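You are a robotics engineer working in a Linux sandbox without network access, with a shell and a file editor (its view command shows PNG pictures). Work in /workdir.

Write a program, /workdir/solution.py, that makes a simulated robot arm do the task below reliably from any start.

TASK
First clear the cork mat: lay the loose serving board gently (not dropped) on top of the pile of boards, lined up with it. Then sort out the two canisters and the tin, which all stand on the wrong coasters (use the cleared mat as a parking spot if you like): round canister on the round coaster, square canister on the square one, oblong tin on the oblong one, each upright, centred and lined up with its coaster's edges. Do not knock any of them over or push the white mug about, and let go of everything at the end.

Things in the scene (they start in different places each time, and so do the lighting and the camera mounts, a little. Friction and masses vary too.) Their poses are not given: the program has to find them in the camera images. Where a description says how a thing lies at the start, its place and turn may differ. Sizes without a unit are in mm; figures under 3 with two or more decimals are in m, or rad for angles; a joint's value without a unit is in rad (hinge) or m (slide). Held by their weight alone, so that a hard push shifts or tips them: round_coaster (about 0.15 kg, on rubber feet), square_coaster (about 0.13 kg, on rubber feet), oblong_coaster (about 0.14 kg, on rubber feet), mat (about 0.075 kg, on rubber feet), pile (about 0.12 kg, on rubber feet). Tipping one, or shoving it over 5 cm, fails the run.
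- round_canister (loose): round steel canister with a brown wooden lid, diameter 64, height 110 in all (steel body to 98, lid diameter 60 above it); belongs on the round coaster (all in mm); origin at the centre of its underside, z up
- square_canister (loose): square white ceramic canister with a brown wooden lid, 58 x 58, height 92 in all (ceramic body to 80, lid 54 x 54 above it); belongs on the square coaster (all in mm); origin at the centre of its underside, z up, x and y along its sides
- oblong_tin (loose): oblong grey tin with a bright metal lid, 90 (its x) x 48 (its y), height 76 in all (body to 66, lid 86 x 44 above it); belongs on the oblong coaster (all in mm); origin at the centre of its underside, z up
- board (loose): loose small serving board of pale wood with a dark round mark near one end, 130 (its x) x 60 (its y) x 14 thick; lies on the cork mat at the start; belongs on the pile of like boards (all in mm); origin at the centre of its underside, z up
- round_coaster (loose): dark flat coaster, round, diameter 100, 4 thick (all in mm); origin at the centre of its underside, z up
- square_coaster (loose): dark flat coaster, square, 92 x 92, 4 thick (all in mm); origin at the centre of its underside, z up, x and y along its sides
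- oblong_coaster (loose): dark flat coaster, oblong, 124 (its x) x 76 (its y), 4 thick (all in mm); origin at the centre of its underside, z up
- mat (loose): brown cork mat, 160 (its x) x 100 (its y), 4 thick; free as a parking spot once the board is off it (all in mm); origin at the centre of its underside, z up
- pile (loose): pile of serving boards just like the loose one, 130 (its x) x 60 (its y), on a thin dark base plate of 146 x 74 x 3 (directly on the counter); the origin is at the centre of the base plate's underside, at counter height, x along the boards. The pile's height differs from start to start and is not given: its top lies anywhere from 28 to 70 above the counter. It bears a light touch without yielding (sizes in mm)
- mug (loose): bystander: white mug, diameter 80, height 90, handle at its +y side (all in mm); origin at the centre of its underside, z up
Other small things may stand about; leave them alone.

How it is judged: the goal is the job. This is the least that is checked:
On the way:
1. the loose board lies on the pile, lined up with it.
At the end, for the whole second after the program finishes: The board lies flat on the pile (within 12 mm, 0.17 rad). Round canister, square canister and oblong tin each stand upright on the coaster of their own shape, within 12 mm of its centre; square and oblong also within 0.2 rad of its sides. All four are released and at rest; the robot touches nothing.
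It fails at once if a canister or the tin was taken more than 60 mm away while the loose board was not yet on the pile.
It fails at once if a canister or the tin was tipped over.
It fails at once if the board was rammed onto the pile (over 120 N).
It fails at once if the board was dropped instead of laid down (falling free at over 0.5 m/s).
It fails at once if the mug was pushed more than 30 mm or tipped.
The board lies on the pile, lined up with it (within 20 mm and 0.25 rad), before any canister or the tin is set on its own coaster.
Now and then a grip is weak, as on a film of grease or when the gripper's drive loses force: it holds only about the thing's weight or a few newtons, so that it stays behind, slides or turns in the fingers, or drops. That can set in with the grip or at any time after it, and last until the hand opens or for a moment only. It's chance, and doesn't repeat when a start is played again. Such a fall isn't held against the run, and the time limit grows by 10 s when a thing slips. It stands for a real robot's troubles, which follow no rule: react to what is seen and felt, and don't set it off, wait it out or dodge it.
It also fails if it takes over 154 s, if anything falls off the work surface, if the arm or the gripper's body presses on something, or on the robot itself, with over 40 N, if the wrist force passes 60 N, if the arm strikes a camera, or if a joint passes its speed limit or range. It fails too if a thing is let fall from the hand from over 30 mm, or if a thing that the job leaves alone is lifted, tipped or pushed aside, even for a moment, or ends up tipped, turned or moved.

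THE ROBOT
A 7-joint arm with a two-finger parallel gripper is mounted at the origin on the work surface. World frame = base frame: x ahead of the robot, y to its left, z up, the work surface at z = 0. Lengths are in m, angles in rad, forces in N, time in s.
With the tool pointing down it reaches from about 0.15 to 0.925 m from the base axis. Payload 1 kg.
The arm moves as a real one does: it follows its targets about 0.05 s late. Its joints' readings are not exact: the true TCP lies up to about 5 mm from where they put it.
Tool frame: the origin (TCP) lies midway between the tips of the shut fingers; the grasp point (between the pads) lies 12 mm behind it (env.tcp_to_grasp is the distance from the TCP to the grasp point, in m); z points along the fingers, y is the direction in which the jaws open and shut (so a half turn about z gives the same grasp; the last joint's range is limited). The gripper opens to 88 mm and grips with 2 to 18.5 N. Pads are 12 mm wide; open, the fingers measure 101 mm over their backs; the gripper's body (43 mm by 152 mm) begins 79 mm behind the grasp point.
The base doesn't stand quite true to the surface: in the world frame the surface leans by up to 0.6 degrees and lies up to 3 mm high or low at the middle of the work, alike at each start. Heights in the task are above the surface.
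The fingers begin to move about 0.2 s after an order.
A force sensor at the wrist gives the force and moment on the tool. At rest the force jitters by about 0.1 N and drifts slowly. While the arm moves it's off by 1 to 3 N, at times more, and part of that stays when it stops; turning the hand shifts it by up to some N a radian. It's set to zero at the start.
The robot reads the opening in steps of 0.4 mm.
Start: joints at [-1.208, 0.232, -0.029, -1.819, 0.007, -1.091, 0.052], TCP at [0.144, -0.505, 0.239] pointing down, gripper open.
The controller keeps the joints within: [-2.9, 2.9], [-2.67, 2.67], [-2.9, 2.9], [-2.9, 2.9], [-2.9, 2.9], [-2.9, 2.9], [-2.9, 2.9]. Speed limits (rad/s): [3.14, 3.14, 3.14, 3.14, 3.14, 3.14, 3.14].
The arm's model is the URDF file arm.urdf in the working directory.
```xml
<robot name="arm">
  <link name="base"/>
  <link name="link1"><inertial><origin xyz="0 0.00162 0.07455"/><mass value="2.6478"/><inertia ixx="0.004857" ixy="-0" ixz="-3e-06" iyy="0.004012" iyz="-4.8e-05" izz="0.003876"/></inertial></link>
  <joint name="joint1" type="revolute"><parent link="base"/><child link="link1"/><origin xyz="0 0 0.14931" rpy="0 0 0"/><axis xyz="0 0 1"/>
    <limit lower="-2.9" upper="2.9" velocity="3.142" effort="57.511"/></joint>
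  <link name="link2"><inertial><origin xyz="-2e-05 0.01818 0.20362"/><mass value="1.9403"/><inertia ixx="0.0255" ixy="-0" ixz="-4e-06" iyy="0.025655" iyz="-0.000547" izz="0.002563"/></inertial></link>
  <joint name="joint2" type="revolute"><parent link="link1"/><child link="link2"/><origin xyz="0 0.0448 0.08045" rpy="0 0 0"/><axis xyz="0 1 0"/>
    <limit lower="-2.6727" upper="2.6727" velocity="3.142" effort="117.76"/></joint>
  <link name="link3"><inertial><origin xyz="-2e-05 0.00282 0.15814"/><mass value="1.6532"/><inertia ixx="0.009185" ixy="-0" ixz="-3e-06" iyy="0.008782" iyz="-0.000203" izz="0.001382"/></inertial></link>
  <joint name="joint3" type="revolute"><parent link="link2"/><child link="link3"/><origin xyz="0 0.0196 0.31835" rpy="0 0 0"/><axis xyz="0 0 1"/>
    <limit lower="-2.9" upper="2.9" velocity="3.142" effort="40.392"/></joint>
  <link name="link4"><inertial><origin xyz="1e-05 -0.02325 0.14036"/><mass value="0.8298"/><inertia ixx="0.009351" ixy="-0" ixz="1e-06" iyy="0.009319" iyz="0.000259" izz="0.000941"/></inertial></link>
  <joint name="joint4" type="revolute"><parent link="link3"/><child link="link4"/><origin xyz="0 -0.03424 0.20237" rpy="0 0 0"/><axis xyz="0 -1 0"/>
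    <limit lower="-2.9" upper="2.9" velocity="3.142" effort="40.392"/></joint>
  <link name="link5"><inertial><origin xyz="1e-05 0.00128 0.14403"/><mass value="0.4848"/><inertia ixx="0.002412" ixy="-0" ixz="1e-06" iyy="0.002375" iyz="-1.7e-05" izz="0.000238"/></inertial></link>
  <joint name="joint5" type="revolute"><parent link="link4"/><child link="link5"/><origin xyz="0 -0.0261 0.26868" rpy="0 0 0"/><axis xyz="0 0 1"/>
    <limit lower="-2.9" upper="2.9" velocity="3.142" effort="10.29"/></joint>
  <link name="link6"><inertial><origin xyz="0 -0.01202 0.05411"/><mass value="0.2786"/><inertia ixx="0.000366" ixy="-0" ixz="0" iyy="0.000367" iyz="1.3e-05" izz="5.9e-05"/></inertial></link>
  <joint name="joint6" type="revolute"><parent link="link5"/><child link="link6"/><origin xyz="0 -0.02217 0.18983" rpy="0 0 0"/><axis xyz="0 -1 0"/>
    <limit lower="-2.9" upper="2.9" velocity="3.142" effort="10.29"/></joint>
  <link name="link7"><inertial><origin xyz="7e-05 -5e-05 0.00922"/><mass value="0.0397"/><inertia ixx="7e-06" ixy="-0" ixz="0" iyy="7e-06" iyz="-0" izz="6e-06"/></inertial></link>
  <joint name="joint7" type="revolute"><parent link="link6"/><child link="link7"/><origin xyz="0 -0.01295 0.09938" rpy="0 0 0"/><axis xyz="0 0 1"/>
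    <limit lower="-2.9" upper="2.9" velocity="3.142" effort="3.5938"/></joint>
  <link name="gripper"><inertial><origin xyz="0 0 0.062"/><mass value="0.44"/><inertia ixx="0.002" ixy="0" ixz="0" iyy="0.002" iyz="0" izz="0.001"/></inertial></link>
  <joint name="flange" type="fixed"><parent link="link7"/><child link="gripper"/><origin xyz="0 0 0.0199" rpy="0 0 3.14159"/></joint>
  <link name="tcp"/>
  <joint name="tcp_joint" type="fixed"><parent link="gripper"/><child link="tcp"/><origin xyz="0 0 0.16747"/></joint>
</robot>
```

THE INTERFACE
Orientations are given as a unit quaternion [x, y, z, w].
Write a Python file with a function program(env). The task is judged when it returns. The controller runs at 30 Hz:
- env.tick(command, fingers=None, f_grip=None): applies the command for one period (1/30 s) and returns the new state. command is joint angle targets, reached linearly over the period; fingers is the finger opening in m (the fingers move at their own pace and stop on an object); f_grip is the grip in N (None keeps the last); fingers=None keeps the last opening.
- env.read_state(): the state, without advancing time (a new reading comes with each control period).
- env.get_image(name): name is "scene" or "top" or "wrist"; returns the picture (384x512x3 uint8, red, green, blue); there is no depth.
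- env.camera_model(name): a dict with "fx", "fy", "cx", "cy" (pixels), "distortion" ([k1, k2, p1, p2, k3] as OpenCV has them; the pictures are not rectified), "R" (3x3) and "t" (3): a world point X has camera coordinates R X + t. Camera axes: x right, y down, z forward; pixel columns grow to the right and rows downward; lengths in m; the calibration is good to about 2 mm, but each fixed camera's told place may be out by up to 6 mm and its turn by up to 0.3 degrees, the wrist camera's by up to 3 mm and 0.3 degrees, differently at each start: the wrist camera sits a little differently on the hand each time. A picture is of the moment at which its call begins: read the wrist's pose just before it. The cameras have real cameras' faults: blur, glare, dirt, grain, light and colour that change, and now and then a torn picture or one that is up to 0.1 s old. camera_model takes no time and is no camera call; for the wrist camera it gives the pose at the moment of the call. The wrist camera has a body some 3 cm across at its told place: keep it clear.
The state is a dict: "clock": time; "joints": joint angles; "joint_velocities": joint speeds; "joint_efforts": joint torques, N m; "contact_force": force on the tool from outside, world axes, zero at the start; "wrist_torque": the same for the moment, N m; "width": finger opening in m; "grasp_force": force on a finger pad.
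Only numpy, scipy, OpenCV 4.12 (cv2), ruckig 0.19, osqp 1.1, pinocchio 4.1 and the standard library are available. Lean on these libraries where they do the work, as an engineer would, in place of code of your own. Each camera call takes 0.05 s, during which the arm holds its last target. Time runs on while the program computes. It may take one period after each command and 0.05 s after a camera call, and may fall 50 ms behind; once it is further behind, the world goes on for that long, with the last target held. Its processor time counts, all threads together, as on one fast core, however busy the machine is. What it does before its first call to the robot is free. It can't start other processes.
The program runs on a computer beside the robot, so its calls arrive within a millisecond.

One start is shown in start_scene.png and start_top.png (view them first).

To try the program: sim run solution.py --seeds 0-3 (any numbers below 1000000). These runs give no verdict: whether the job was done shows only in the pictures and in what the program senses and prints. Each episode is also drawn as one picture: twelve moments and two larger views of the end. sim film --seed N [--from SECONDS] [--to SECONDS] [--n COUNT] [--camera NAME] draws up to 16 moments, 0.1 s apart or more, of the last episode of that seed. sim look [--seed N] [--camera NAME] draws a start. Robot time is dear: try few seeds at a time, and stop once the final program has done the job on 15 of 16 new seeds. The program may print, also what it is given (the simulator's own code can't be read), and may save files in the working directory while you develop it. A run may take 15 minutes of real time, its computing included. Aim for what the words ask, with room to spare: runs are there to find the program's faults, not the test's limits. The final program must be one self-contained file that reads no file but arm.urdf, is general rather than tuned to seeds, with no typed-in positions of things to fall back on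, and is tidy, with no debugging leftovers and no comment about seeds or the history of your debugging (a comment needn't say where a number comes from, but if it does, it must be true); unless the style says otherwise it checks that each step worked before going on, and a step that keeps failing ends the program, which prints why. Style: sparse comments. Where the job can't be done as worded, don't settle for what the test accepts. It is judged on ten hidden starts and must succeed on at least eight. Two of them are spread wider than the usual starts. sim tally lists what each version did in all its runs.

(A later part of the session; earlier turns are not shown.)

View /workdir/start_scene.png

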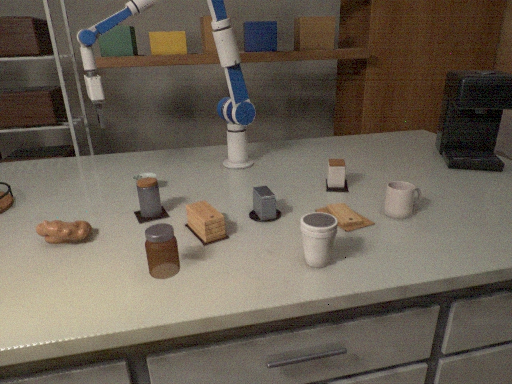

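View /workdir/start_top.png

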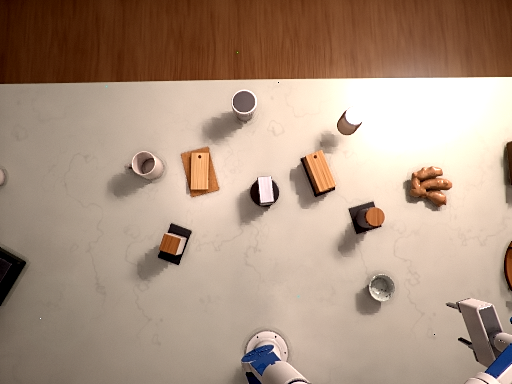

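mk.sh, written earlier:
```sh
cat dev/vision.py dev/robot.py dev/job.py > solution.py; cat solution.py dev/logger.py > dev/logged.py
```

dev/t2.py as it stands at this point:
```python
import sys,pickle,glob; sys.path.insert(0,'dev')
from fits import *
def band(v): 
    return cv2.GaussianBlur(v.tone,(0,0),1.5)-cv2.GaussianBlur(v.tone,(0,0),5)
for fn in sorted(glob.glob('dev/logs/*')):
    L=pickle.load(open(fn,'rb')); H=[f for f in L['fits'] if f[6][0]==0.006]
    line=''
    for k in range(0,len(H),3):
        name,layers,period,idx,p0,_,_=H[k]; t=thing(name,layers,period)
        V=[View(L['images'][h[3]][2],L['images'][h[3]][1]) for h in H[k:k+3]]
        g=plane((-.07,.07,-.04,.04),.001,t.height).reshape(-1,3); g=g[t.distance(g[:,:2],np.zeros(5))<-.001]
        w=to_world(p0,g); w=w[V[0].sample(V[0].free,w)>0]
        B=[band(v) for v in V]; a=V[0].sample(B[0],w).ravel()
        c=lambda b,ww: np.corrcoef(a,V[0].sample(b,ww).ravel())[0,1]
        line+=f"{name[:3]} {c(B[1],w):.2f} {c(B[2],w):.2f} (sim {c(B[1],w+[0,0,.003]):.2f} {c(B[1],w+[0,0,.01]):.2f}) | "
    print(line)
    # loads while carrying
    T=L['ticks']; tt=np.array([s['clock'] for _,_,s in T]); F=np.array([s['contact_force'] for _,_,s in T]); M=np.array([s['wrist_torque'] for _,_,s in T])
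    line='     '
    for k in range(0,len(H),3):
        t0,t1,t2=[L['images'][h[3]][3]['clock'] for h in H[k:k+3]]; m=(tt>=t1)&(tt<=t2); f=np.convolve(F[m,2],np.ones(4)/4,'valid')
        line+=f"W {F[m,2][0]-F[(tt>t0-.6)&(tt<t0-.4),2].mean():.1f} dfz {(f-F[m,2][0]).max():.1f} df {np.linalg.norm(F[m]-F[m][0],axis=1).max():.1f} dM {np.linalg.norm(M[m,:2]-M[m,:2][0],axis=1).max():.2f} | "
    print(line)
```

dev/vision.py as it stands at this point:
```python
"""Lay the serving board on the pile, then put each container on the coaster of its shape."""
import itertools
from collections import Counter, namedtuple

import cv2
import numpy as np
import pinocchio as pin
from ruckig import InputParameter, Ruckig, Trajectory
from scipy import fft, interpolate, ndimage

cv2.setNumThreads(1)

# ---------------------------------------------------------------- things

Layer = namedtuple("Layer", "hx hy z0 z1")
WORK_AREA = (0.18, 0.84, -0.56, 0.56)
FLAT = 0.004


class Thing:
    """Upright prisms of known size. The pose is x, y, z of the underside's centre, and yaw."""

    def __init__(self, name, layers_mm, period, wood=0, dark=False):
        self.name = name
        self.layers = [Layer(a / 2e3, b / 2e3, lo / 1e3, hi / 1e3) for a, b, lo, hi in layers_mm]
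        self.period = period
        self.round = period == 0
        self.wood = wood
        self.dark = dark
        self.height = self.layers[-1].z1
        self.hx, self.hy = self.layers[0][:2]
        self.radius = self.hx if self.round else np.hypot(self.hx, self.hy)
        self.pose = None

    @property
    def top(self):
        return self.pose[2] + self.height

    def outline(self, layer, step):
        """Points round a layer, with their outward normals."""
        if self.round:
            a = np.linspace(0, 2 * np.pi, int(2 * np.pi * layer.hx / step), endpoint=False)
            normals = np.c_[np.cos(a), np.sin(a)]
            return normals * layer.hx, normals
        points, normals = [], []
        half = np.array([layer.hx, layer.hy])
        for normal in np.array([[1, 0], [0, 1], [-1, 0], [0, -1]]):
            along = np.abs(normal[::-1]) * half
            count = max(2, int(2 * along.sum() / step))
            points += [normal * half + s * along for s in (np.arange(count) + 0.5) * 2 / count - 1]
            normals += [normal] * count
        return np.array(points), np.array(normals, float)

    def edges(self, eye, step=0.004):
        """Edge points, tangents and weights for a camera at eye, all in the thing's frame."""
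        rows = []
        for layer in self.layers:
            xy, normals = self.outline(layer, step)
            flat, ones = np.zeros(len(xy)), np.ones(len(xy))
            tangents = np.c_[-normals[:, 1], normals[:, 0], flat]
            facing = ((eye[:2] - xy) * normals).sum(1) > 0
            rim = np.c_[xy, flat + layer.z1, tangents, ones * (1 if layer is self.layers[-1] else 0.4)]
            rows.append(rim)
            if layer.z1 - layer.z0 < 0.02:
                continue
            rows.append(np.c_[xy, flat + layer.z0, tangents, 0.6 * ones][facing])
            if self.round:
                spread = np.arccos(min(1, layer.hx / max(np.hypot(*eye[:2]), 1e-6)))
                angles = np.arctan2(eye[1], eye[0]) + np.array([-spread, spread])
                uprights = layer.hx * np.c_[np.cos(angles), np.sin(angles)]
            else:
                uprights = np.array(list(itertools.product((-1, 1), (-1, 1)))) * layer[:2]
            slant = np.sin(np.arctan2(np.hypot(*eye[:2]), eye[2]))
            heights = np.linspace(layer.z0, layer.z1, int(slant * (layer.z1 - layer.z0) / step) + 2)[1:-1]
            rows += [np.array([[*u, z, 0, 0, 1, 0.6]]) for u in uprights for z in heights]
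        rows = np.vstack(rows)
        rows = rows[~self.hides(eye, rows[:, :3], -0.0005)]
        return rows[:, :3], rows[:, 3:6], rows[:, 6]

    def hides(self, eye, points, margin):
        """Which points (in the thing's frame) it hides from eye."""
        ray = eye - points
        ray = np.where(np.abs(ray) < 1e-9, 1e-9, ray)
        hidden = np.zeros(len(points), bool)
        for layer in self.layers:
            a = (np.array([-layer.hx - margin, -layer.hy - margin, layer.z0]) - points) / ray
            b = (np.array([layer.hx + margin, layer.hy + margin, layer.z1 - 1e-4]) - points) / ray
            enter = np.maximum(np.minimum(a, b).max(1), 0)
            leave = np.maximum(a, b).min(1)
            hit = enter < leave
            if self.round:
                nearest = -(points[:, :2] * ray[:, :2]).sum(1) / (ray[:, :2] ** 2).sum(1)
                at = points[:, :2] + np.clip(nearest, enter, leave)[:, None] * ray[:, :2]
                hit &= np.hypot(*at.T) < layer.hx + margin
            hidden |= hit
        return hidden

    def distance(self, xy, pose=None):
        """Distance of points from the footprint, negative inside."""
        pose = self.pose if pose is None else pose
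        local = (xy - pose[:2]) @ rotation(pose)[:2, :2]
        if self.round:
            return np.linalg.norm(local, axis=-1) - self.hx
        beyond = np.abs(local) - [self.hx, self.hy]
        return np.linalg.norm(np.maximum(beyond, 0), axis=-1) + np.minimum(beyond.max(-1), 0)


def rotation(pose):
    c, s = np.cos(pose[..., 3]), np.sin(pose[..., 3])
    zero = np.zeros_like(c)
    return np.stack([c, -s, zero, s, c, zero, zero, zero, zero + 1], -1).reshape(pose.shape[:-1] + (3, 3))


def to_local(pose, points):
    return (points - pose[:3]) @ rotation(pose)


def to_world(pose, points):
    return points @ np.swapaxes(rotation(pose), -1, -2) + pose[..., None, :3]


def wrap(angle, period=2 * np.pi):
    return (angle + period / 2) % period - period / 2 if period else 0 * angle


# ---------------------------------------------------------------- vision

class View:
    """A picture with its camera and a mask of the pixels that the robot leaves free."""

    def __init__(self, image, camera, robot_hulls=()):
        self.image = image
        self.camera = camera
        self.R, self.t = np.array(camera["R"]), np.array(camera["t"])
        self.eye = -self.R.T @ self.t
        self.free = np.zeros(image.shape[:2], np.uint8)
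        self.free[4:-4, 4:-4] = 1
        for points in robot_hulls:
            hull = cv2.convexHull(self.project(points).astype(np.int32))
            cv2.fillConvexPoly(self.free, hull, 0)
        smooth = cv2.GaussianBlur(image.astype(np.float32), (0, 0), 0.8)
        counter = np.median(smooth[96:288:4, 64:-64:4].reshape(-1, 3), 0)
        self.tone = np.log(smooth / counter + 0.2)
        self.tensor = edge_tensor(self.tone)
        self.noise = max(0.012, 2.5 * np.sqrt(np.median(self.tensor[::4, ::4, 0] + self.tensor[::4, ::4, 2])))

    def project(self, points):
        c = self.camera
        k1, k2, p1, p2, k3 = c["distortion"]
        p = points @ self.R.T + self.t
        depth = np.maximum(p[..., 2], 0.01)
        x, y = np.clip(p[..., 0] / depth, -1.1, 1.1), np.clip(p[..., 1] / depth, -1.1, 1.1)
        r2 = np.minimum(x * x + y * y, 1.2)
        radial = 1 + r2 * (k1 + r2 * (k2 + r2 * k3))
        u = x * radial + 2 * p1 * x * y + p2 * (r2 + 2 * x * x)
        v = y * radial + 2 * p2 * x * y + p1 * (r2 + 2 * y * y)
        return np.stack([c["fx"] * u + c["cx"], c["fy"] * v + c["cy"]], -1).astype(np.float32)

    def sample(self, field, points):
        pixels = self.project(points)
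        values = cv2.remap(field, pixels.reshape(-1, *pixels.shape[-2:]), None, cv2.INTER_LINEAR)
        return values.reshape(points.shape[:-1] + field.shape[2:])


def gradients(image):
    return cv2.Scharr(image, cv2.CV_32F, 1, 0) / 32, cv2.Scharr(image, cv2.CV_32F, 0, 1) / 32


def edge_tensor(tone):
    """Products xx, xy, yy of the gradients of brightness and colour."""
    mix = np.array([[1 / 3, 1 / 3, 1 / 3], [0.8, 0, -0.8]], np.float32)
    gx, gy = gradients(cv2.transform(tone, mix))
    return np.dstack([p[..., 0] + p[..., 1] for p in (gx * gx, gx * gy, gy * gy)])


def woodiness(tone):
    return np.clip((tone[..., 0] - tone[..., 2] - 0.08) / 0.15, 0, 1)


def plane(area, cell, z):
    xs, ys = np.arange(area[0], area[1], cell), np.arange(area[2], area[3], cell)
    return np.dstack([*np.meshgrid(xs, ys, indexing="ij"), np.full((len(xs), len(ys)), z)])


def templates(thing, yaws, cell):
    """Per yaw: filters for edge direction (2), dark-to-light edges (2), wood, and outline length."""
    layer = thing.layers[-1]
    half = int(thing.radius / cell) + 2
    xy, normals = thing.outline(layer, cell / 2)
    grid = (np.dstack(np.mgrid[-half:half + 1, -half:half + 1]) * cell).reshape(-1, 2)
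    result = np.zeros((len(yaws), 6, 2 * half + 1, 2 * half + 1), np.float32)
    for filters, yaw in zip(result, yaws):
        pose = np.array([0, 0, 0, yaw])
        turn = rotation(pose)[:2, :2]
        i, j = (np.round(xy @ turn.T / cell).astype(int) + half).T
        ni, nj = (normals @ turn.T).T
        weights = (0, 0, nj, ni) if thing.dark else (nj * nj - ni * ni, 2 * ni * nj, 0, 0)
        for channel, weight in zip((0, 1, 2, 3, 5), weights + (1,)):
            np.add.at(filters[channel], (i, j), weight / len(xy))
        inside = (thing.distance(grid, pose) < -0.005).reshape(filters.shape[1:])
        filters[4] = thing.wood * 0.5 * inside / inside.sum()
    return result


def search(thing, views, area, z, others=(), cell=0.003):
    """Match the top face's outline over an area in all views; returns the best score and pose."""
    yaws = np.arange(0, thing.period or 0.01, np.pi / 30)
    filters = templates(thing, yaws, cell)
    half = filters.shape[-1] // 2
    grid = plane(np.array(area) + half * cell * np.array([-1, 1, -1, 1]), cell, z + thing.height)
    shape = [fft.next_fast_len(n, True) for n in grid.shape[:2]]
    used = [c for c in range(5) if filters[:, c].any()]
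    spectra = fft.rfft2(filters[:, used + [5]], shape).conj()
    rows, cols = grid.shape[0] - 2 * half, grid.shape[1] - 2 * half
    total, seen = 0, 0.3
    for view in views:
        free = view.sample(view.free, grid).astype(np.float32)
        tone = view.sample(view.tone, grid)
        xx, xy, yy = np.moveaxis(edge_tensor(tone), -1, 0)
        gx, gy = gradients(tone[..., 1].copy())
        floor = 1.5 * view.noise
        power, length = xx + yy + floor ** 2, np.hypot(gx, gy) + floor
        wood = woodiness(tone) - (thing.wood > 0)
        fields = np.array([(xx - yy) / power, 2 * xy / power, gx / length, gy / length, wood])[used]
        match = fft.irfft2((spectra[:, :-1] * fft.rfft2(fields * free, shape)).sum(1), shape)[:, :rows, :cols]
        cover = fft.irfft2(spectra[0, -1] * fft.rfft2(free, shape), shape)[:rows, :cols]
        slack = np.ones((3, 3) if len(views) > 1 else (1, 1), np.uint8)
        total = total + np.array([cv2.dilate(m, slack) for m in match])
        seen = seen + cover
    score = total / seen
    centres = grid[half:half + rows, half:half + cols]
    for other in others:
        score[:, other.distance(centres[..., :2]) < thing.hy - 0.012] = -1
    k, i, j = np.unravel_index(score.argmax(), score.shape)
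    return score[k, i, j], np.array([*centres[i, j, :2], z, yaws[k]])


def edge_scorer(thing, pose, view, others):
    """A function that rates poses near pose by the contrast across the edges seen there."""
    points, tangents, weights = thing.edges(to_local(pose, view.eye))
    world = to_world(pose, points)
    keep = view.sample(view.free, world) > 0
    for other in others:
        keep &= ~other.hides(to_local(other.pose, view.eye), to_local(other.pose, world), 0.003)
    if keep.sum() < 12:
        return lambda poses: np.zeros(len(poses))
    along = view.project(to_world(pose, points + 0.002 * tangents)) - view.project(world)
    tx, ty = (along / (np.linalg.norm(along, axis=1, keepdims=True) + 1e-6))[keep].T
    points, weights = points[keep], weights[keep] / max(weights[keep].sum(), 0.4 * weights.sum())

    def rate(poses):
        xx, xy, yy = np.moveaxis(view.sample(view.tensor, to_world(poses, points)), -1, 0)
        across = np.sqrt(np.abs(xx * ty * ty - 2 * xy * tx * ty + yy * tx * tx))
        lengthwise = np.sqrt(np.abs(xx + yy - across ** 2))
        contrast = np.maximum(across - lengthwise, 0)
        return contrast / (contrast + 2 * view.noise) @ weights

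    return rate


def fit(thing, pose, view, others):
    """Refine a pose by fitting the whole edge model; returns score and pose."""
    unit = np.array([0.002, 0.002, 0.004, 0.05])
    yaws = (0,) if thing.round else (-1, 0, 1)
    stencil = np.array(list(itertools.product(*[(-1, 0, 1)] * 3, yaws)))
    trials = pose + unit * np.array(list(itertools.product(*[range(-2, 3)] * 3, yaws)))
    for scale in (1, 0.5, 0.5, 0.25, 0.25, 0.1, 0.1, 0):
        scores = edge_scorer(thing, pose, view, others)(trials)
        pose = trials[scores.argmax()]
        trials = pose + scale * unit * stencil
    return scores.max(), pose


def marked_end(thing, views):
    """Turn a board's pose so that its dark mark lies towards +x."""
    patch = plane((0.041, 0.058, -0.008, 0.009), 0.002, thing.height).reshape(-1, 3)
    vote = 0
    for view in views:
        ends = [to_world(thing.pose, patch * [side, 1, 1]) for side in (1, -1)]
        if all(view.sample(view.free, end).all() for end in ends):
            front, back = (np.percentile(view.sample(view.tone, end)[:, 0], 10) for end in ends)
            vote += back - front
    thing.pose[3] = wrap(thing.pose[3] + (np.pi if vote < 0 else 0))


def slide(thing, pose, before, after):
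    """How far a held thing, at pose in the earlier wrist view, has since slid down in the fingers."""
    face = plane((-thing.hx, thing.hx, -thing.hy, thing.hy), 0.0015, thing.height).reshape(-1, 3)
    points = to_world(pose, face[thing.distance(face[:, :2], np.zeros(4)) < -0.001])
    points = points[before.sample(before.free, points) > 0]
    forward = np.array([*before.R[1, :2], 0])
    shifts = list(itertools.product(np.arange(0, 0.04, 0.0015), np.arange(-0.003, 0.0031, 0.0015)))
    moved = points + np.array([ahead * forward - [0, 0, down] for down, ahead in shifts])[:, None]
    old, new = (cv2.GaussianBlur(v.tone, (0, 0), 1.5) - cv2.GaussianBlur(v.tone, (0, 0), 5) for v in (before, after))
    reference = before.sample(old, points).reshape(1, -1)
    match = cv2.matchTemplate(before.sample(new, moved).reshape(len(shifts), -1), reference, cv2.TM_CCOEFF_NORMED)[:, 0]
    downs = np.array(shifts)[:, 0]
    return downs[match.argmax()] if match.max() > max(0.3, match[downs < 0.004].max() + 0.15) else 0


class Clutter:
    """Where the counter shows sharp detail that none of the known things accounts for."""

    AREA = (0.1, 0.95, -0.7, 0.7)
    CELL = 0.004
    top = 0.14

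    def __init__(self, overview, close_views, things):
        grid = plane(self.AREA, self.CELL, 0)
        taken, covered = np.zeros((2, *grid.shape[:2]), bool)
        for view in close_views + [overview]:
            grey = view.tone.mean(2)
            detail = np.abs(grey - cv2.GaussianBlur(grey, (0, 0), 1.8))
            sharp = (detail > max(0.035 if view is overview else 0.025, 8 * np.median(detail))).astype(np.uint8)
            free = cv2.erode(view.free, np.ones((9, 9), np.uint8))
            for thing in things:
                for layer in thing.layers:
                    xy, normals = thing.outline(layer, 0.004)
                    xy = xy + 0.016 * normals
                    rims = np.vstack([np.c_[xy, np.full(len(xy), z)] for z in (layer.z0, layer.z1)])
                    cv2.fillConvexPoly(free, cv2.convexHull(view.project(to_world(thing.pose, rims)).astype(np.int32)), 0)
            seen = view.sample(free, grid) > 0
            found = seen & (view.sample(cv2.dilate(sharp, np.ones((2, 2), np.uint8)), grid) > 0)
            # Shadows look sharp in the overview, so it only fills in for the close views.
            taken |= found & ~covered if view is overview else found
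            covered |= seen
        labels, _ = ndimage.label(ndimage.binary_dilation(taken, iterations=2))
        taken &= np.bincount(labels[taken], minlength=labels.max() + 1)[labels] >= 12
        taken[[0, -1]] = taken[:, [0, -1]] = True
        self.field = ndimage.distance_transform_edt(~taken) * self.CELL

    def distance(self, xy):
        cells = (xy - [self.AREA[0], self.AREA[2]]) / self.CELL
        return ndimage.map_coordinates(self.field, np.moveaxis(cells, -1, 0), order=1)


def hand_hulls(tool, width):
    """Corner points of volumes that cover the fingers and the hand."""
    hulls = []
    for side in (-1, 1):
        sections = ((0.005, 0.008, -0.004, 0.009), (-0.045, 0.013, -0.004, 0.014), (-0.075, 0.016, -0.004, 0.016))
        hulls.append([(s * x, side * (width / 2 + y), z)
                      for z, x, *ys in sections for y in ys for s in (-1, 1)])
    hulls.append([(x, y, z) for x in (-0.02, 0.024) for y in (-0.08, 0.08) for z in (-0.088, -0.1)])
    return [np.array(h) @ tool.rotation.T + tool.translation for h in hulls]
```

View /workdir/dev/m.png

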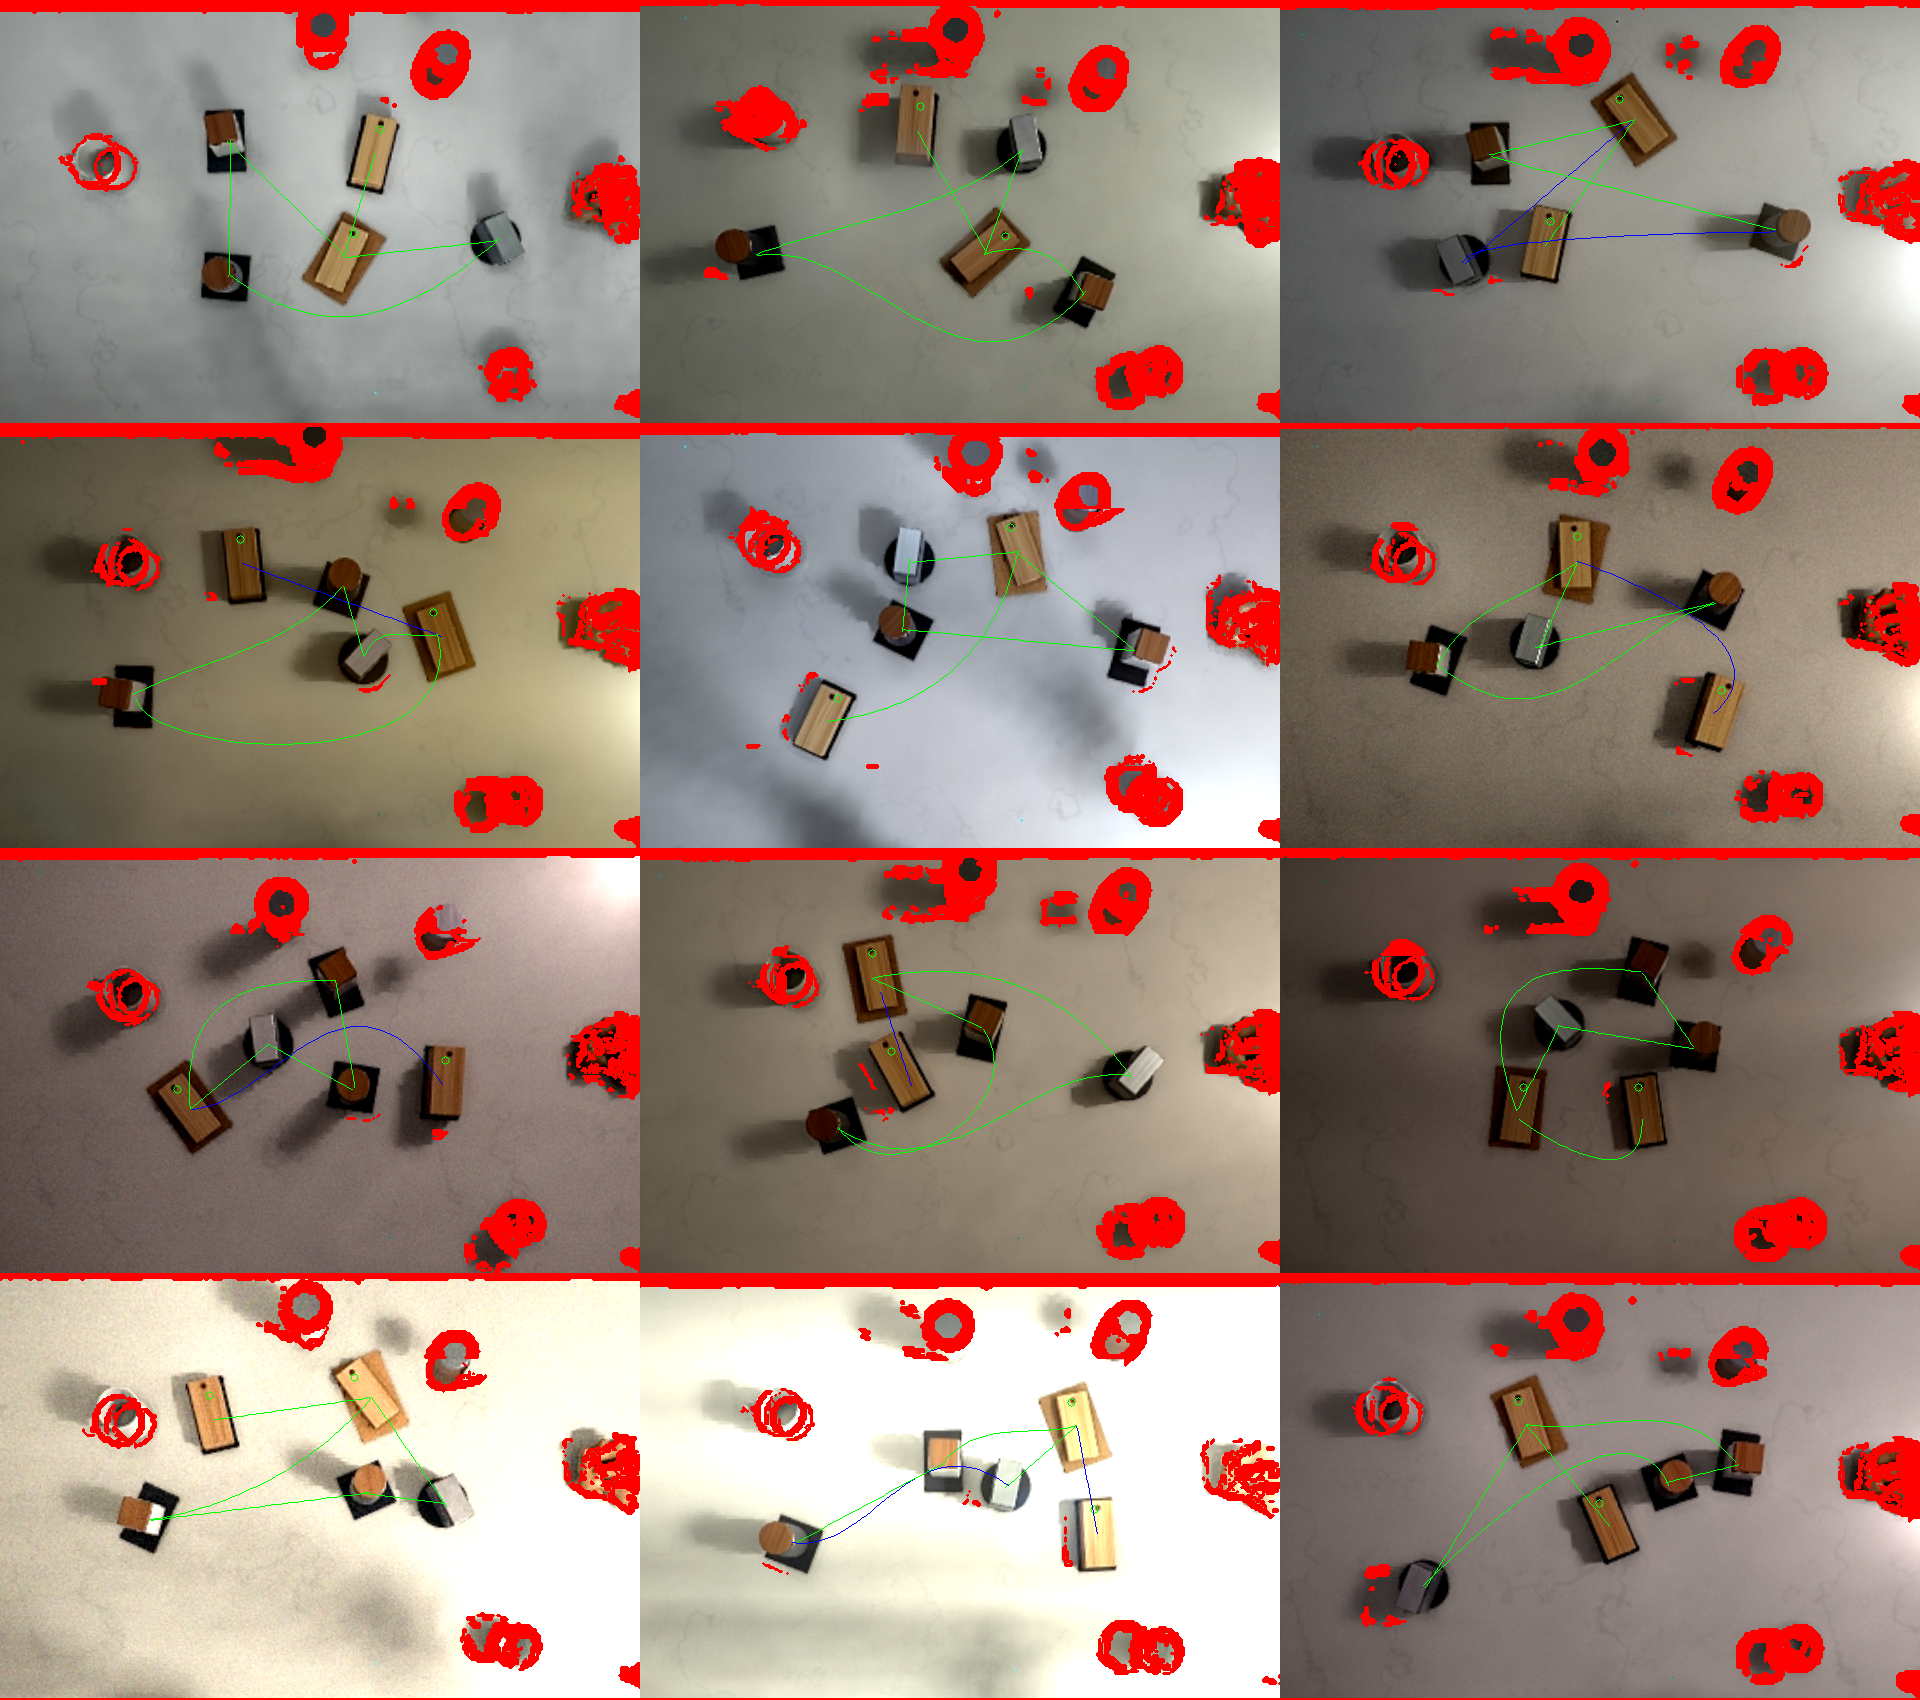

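```bash
cd /workdir; sed -i 's/xy = xy + 0.016 \* normals/xy = xy + 0.022 * normals/; s/\[labels\] >= 12/[labels] >= 30/; s/self.field = ndimage.distance_transform_edt(~taken) \* self.CELL/self.field = ndimage.distance_transform_edt(~taken) * self.CELL - 0.008/' dev/vision.py; sh dev/mk.sh; OMP_NUM_THREADS=1 python3 dev/t5.py 'dev/logs/*'; mkdir dev/old; mv dev/logs/* dev/old; sim run dev/logged.py --seeds 30-33
```

```text
boa h0.070 s0 gap107 | tin h0.004 s0 gap63 | rou h0.004 s0 gap34 | squ h0.004 s0 gap76 | tin h0.004 s0 gap139 |  1.2 0.5
boa h0.046 s0 gap123 | tin h0.004 s0 gap73 | rou h0.004 s0 gap144 | squ h0.004 s0 gap101 | tin h0.004 s0 gap118 |  1.2 0.5
boa h0.052 s0 gap55 | tin h0.004 s0 gap38 | rou h0.066 s0 gap55 | squ h0.004 s0 gap92 | tin h0.004 s0 gap105 |  1.1 0.5
boa h0.140 s0 gap112 | tin h0.004 s0 gap11 | rou h0.004 s0 gap136 | squ h0.004 s0 gap31 | tin h0.004 s0 gap139 |  1.2 0.5
boa h0.058 s0 gap108 | tin h0.140 s0 gap27 | rou h0.004 s0 gap50 | squ h0.004 s0 gap193 | tin h0.004 s0 gap122 |  1.1 0.5
boa h0.028 s0 gap63 | tin h0.042 s0 gap41 | rou h0.004 s0 gap73 | squ h0.004 s0 gap64 | tin h0.004 s0 gap62 |  1.1 0.5
boa h0.028 s0.03 gap29 | tin h0.004 s0 gap125 | rou h0.004 s0 gap167 | squ h0.004 s0 gap141 | tin h0.004 s0 gap51 |  1.2 0.5
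boa h0.058 s0 gap56 | tin h0.004 s0 gap53 | rou h0.004 s0 gap66 | squ h0.004 s0 gap191 | tin h0.004 s0 gap46 |  1.2 0.5
seed 30: ran (104.0 s, 1.72 s of it while the program computed)
  peaks (forces smoothed over 0.04 s; joint_speed as a share of its limit): {'wrist_N': 7.38, 'joint_speed': 0.67}
  printed:
       4.8 s  board to the pile
          fit pile 0.65 0.75 [  0.8  -3.7   5.  -25. ]
          fit board 0.71 0.85 [  3.5   1.2   0.  -12.5]
          touch 2.7
          route height 0.069 floor 0.069 length 0.34
          touch 6.0
          fit board 0.68 0.71 [  0.5   0.3   0.6 -10. ]
      20.1 s    it lies 0.6 mm and 0.01 rad off
      20.1 s  tin to the mat
          fit mat 0.65 0.80 [ 1.  -2.3 -1.6  0. ]
          fit tin 0.59 0.78 [ -0.9   4.   -5.8 -20. ]
          route height 0.008 floor 0.008 length 0.18
          touch -2.4
          fit tin 0.70 0.79 [ 0.3  0.5 -7.8  0. ]
      31.9 s    it lies 0.6 mm and 0.00 rad off
      31.9 s  round canister to the round coaster
          fit round coaster 0.73 0.88 [ 0.5 -1.   0.4  0. ]
          fit round canister 0.68 0.79 [ 1.7 -1.3 -2.2  0. ]
          route height 0.008 floor 0.008 length 0.36
          touch 1.3
          fit round canister 0.73 0.81 [ 0.7  0.2 -1.2  0. ]
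      43.8 s    it lies 0.7 mm and 0.00 rad off
      43.8 s  square canister to the square coaster
          fit square coaster 0.70 0.89 [ 2.5  1.3 -3.6 42.5]
          fit square canister 0.66 0.82 [ 0.5  1.5 -3.6 45. ]
          route height 0.008 floor 0.008 length 0.22
          touch 0.2
          fit square canister 0.68 0.82 [ 1.3 -2.8  8.2  2.5]
      55.5 s    it lies 3.2 mm and 0.00 rad off
      55.5 s  tin to the oblong coaster
          fit oblong coaster 0.68 0.87 [ 5.   0.2 -2.4 50. ]
          fit tin 0.70 0.79 [ 0.5 -0.5 -6.4  0. ]
          slide 0.0195
          touch 22.1
          touch None
      66.5 s    it slid in the fingers on lifting
      68.8 s  tin to the oblong coaster
          fit oblong coaster 0.68 0.88 [ 0.  -0.2 -2.6  5. ]
          fit tin 0.70 0.79 [-0.5 -1.7 -7.8  0. ]
          slide 0.021
          touch None
      79.7 s    it slid in the fingers on lifting
      82.0 s  tin to the oblong coaster
          fit oblong coaster 0.68 0.88 [ 0.  -0.2 -2.6  0. ]
          fit tin 0.70 0.80 [-0.2 -1.5 -8.4  0. ]
          route height 0.008 floor 0.008 length 0.53
          touch 0.2
          fit tin 0.68 0.86 [ 0.5 -0.5 -3.   0. ]
      96.0 s    it lies 0.7 mm and 0.00 rad off
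          fit board 0.68 0.71 [ 0.  -0.2  0.4  5. ]
          fit square canister 0.67 0.84 [  0.5   2.2   2.4 -12.5]
          fit round canister 0.73 0.81 [-0.5 -0.3 -2.6  0. ]
          fit tin 0.67 0.86 [-0.5  0.2 -3.  -0.3]
     102.5 s  done
    log dev/logs/126161369.pkl
seed 31: ran (76.48 s, 1.5 s of it while the program computed)
  peaks (forces smoothed over 0.04 s; joint_speed as a share of its limit): {'wrist_N': 7.24, 'joint_speed': 0.73}
  printed:
       4.8 s  board to the pile
          fit pile 0.55 0.72 [-0.8  0.2  3.4 37.5]
          fit board 0.68 0.81 [-0.8  2.3 -0.4 -7.5]
          touch 2.5
          route height 0.055 floor 0.055 length 0.65
          touch 3.4
          fit board 0.60 0.63 [ 1.7 -3.2  1.  -7.5]
      22.2 s    it lies 3.6 mm and 0.01 rad off
      22.2 s  tin to the mat
          fit mat 0.52 0.71 [-4.7  1.8 -1.   5. ]
          fit tin 0.62 0.76 [-5.8  1.5 -2.8 17.5]
          route height 0.007 floor 0.007 length 0.32
          touch -2.7
          fit tin 0.69 0.78 [-1.5 -4.2 -7.4  0. ]
      35.3 s    it lies 2.3 mm and 0.00 rad off
      35.3 s  round canister to the round coaster
          fit round coaster 0.72 0.88 [-3.7  2.2  1.6  0. ]
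          fit round canister 0.67 0.79 [-0.3  1.4  1.8  0. ]
          route height 0.007 floor 0.007 length 0.62
          touch 0.5
          fit round canister 0.72 0.83 [-0.8 -3.   3.   0. ]
      49.2 s    it lies 1.0 mm and 0.00 rad off
      49.2 s  square canister to the square coaster
          fit square coaster 0.72 0.89 [-3.3  1.2 -0.6  5. ]
          fit square canister 0.63 0.80 [ 0.7 -0.2 -0.2 15. ]
          route height 0.007 floor 0.007 length 0.41
          touch 0.7
          fit square canister 0.66 0.86 [  0.8  -2.8   6.  -10. ]
      62.4 s    it lies 1.8 mm and 0.01 rad off
      62.4 s  tin to the oblong coaster
          fit oblong coaster 0.70 0.87 [  2.2  -1.3   0.8 -30. ]
          fit tin 0.69 0.79 [ 0.2  0.  -7.6  7.5]
          route height 0.007 floor 0.007 length 0.32
          touch 1.2
          fit tin 0.67 0.84 [ 2.7 -2.5 -4.2 -2.5]
      75.0 s    it lies 1.4 mm and 0.00 rad off
      75.0 s  done
    log dev/logs/102912292.pkl
seed 32: ran (74.65 s, 1.53 s of it while the program computed)
  peaks (forces smoothed over 0.04 s; joint_speed as a share of its limit): {'wrist_N': 8.18, 'joint_speed': 0.71}
  printed:
       4.8 s  board to the pile
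          fit pile 0.62 0.79 [  0.3  -2.    3.  -45. ]
          fit board 0.73 0.86 [ 2.8 -2.   2.4  7.5]
          touch 0.8
          route height 0.061 floor 0.061 length 0.17
          touch 1.5
          fit board 0.65 0.71 [ 0.  -0.3  0.  -0. ]
      19.4 s    it lies 0.3 mm and 0.00 rad off
      19.4 s  tin to the mat
          fit mat 0.56 0.77 [ 2.2 -3.  -0.6  5. ]
          fit tin 0.62 0.79 [ 4.  -4.5 -6.6 20. ]
          route height 0.008 floor 0.008 length 0.19
          touch -1.9
          fit tin 0.72 0.86 [-0.5 -0.5 -6.  -5. ]
      30.8 s    it lies 0.6 mm and 0.00 rad off
      30.8 s  round canister to the round coaster
          fit round coaster 0.73 0.89 [ 1.5 -3.8  2.4  0. ]
          fit round canister 0.72 0.83 [ 4.  -2.7 -2.   0. ]
          route height 0.008 floor 0.008 length 0.52
          touch 2.5
          fit round canister 0.72 0.82 [0.8 0.3 2.2 0. ]
      43.8 s    it lies 1.0 mm and 0.00 rad off
      43.8 s  square canister to the square coaster
          fit square coaster 0.71 0.90 [  5.8  -1.7  -3.2 -30. ]
          fit square canister 0.65 0.80 [ 1.2 -3.5 -3.6 50. ]
          route height 0.008 floor 0.008 length 0.70
          touch -0.2
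          fit square canister 0.68 0.87 [ 0.3 -1.7  5.4 -2.5]
      58.8 s    it lies 1.7 mm and 0.00 rad off
      58.8 s  tin to the oblong coaster
          fit oblong coaster 0.67 0.89 [ 0.5 -2.7 -2.  54.7]
          fit tin 0.71 0.86 [-0.   0.  -6.6  0. ]
          route height 0.008 floor 0.008 length 0.54
          touch -1.0
          fit tin 0.68 0.87 [ 0.3  0.   0.  -5. ]
      73.2 s    it lies 0.3 mm and 0.00 rad off
      73.2 s  done
    log dev/logs/101286081.pkl
seed 33: ran (70.96 s, 1.69 s of it while the program computed)
  peaks (forces smoothed over 0.04 s; joint_speed as a share of its limit): {'wrist_N': 9.43, 'joint_speed': 0.77}
  printed:
       4.8 s  board to the pile
          shift 0.015
          fit pile 0.61 0.76 [ 2.1  1.3  0.2 40. ]
          fit board 0.65 0.84 [  0.8   3.8   2.4 -42.5]
          touch 1.9
          route height 0.058 floor 0.058 length 0.21
          touch 4.7
          fit board 0.67 0.76 [-0.3 -0.7 -0.4  2.5]
      19.7 s    it lies 0.8 mm and 0.00 rad off
      19.7 s  tin to the mat
          fit mat 0.62 0.76 [-0.2  2.8 -0.6 12.5]
          fit tin 0.59 0.77 [ 3.8 -0.7 -7.4 17.5]
          route height 0.009 floor 0.009 length 0.29
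          touch 1.1
          fit tin 0.70 0.81 [ 0.7 -0.5 -8.6 -7.5]
      31.6 s    it lies 0.5 mm and 0.01 rad off
      31.6 s  round canister to the round coaster
          fit round coaster 0.73 0.90 [ 3.5  0.5 -2.6  0. ]
          fit round canister 0.68 0.83 [-0.2  6.5 -5.4  0. ]
          route height 0.072 floor 0.009 length 0.47
          touch 1.5
          fit round canister 0.74 0.84 [ 0.5  0.  -2.6  0. ]
      46.3 s    it lies 0.8 mm and 0.00 rad off
      46.3 s  square canister to the square coaster
          fit square coaster 0.70 0.89 [ 3.3  0.5 -6.4 54.7]
          fit square canister 0.67 0.82 [  2.8  -0.7  -5.4 -32.5]
          route height 0.009 floor 0.009 length 0.17
          touch -1.5
          fit square canister 0.70 0.83 [ 2.5 -2.5  6.4 -4.7]
      58.0 s    it lies 3.3 mm and 0.00 rad off
      58.0 s  tin to the oblong coaster
          fit oblong coaster 0.71 0.88 [  1.7  -2.9  -3.  -20. ]
          fit tin 0.70 0.81 [-0.2 -0.2 -8.   0. ]
          route height 0.009 floor 0.009 length 0.19
          touch -1.3
          fit tin 0.70 0.86 [ 1.  -1.   1.4  0. ]
      69.5 s    it lies 1.8 mm and 0.00 rad off
      69.5 s  done
    log dev/logs/98797805.pkl
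seed 30 drawn, picture: /workdir/pics/film_25_30.png
seed 31 drawn, picture: /workdir/pics/film_25_31.png
seed 32 drawn, picture: /workdir/pics/film_25_32.png
seed 33 drawn, picture: /workdir/pics/film_25_33.png
4 run
```

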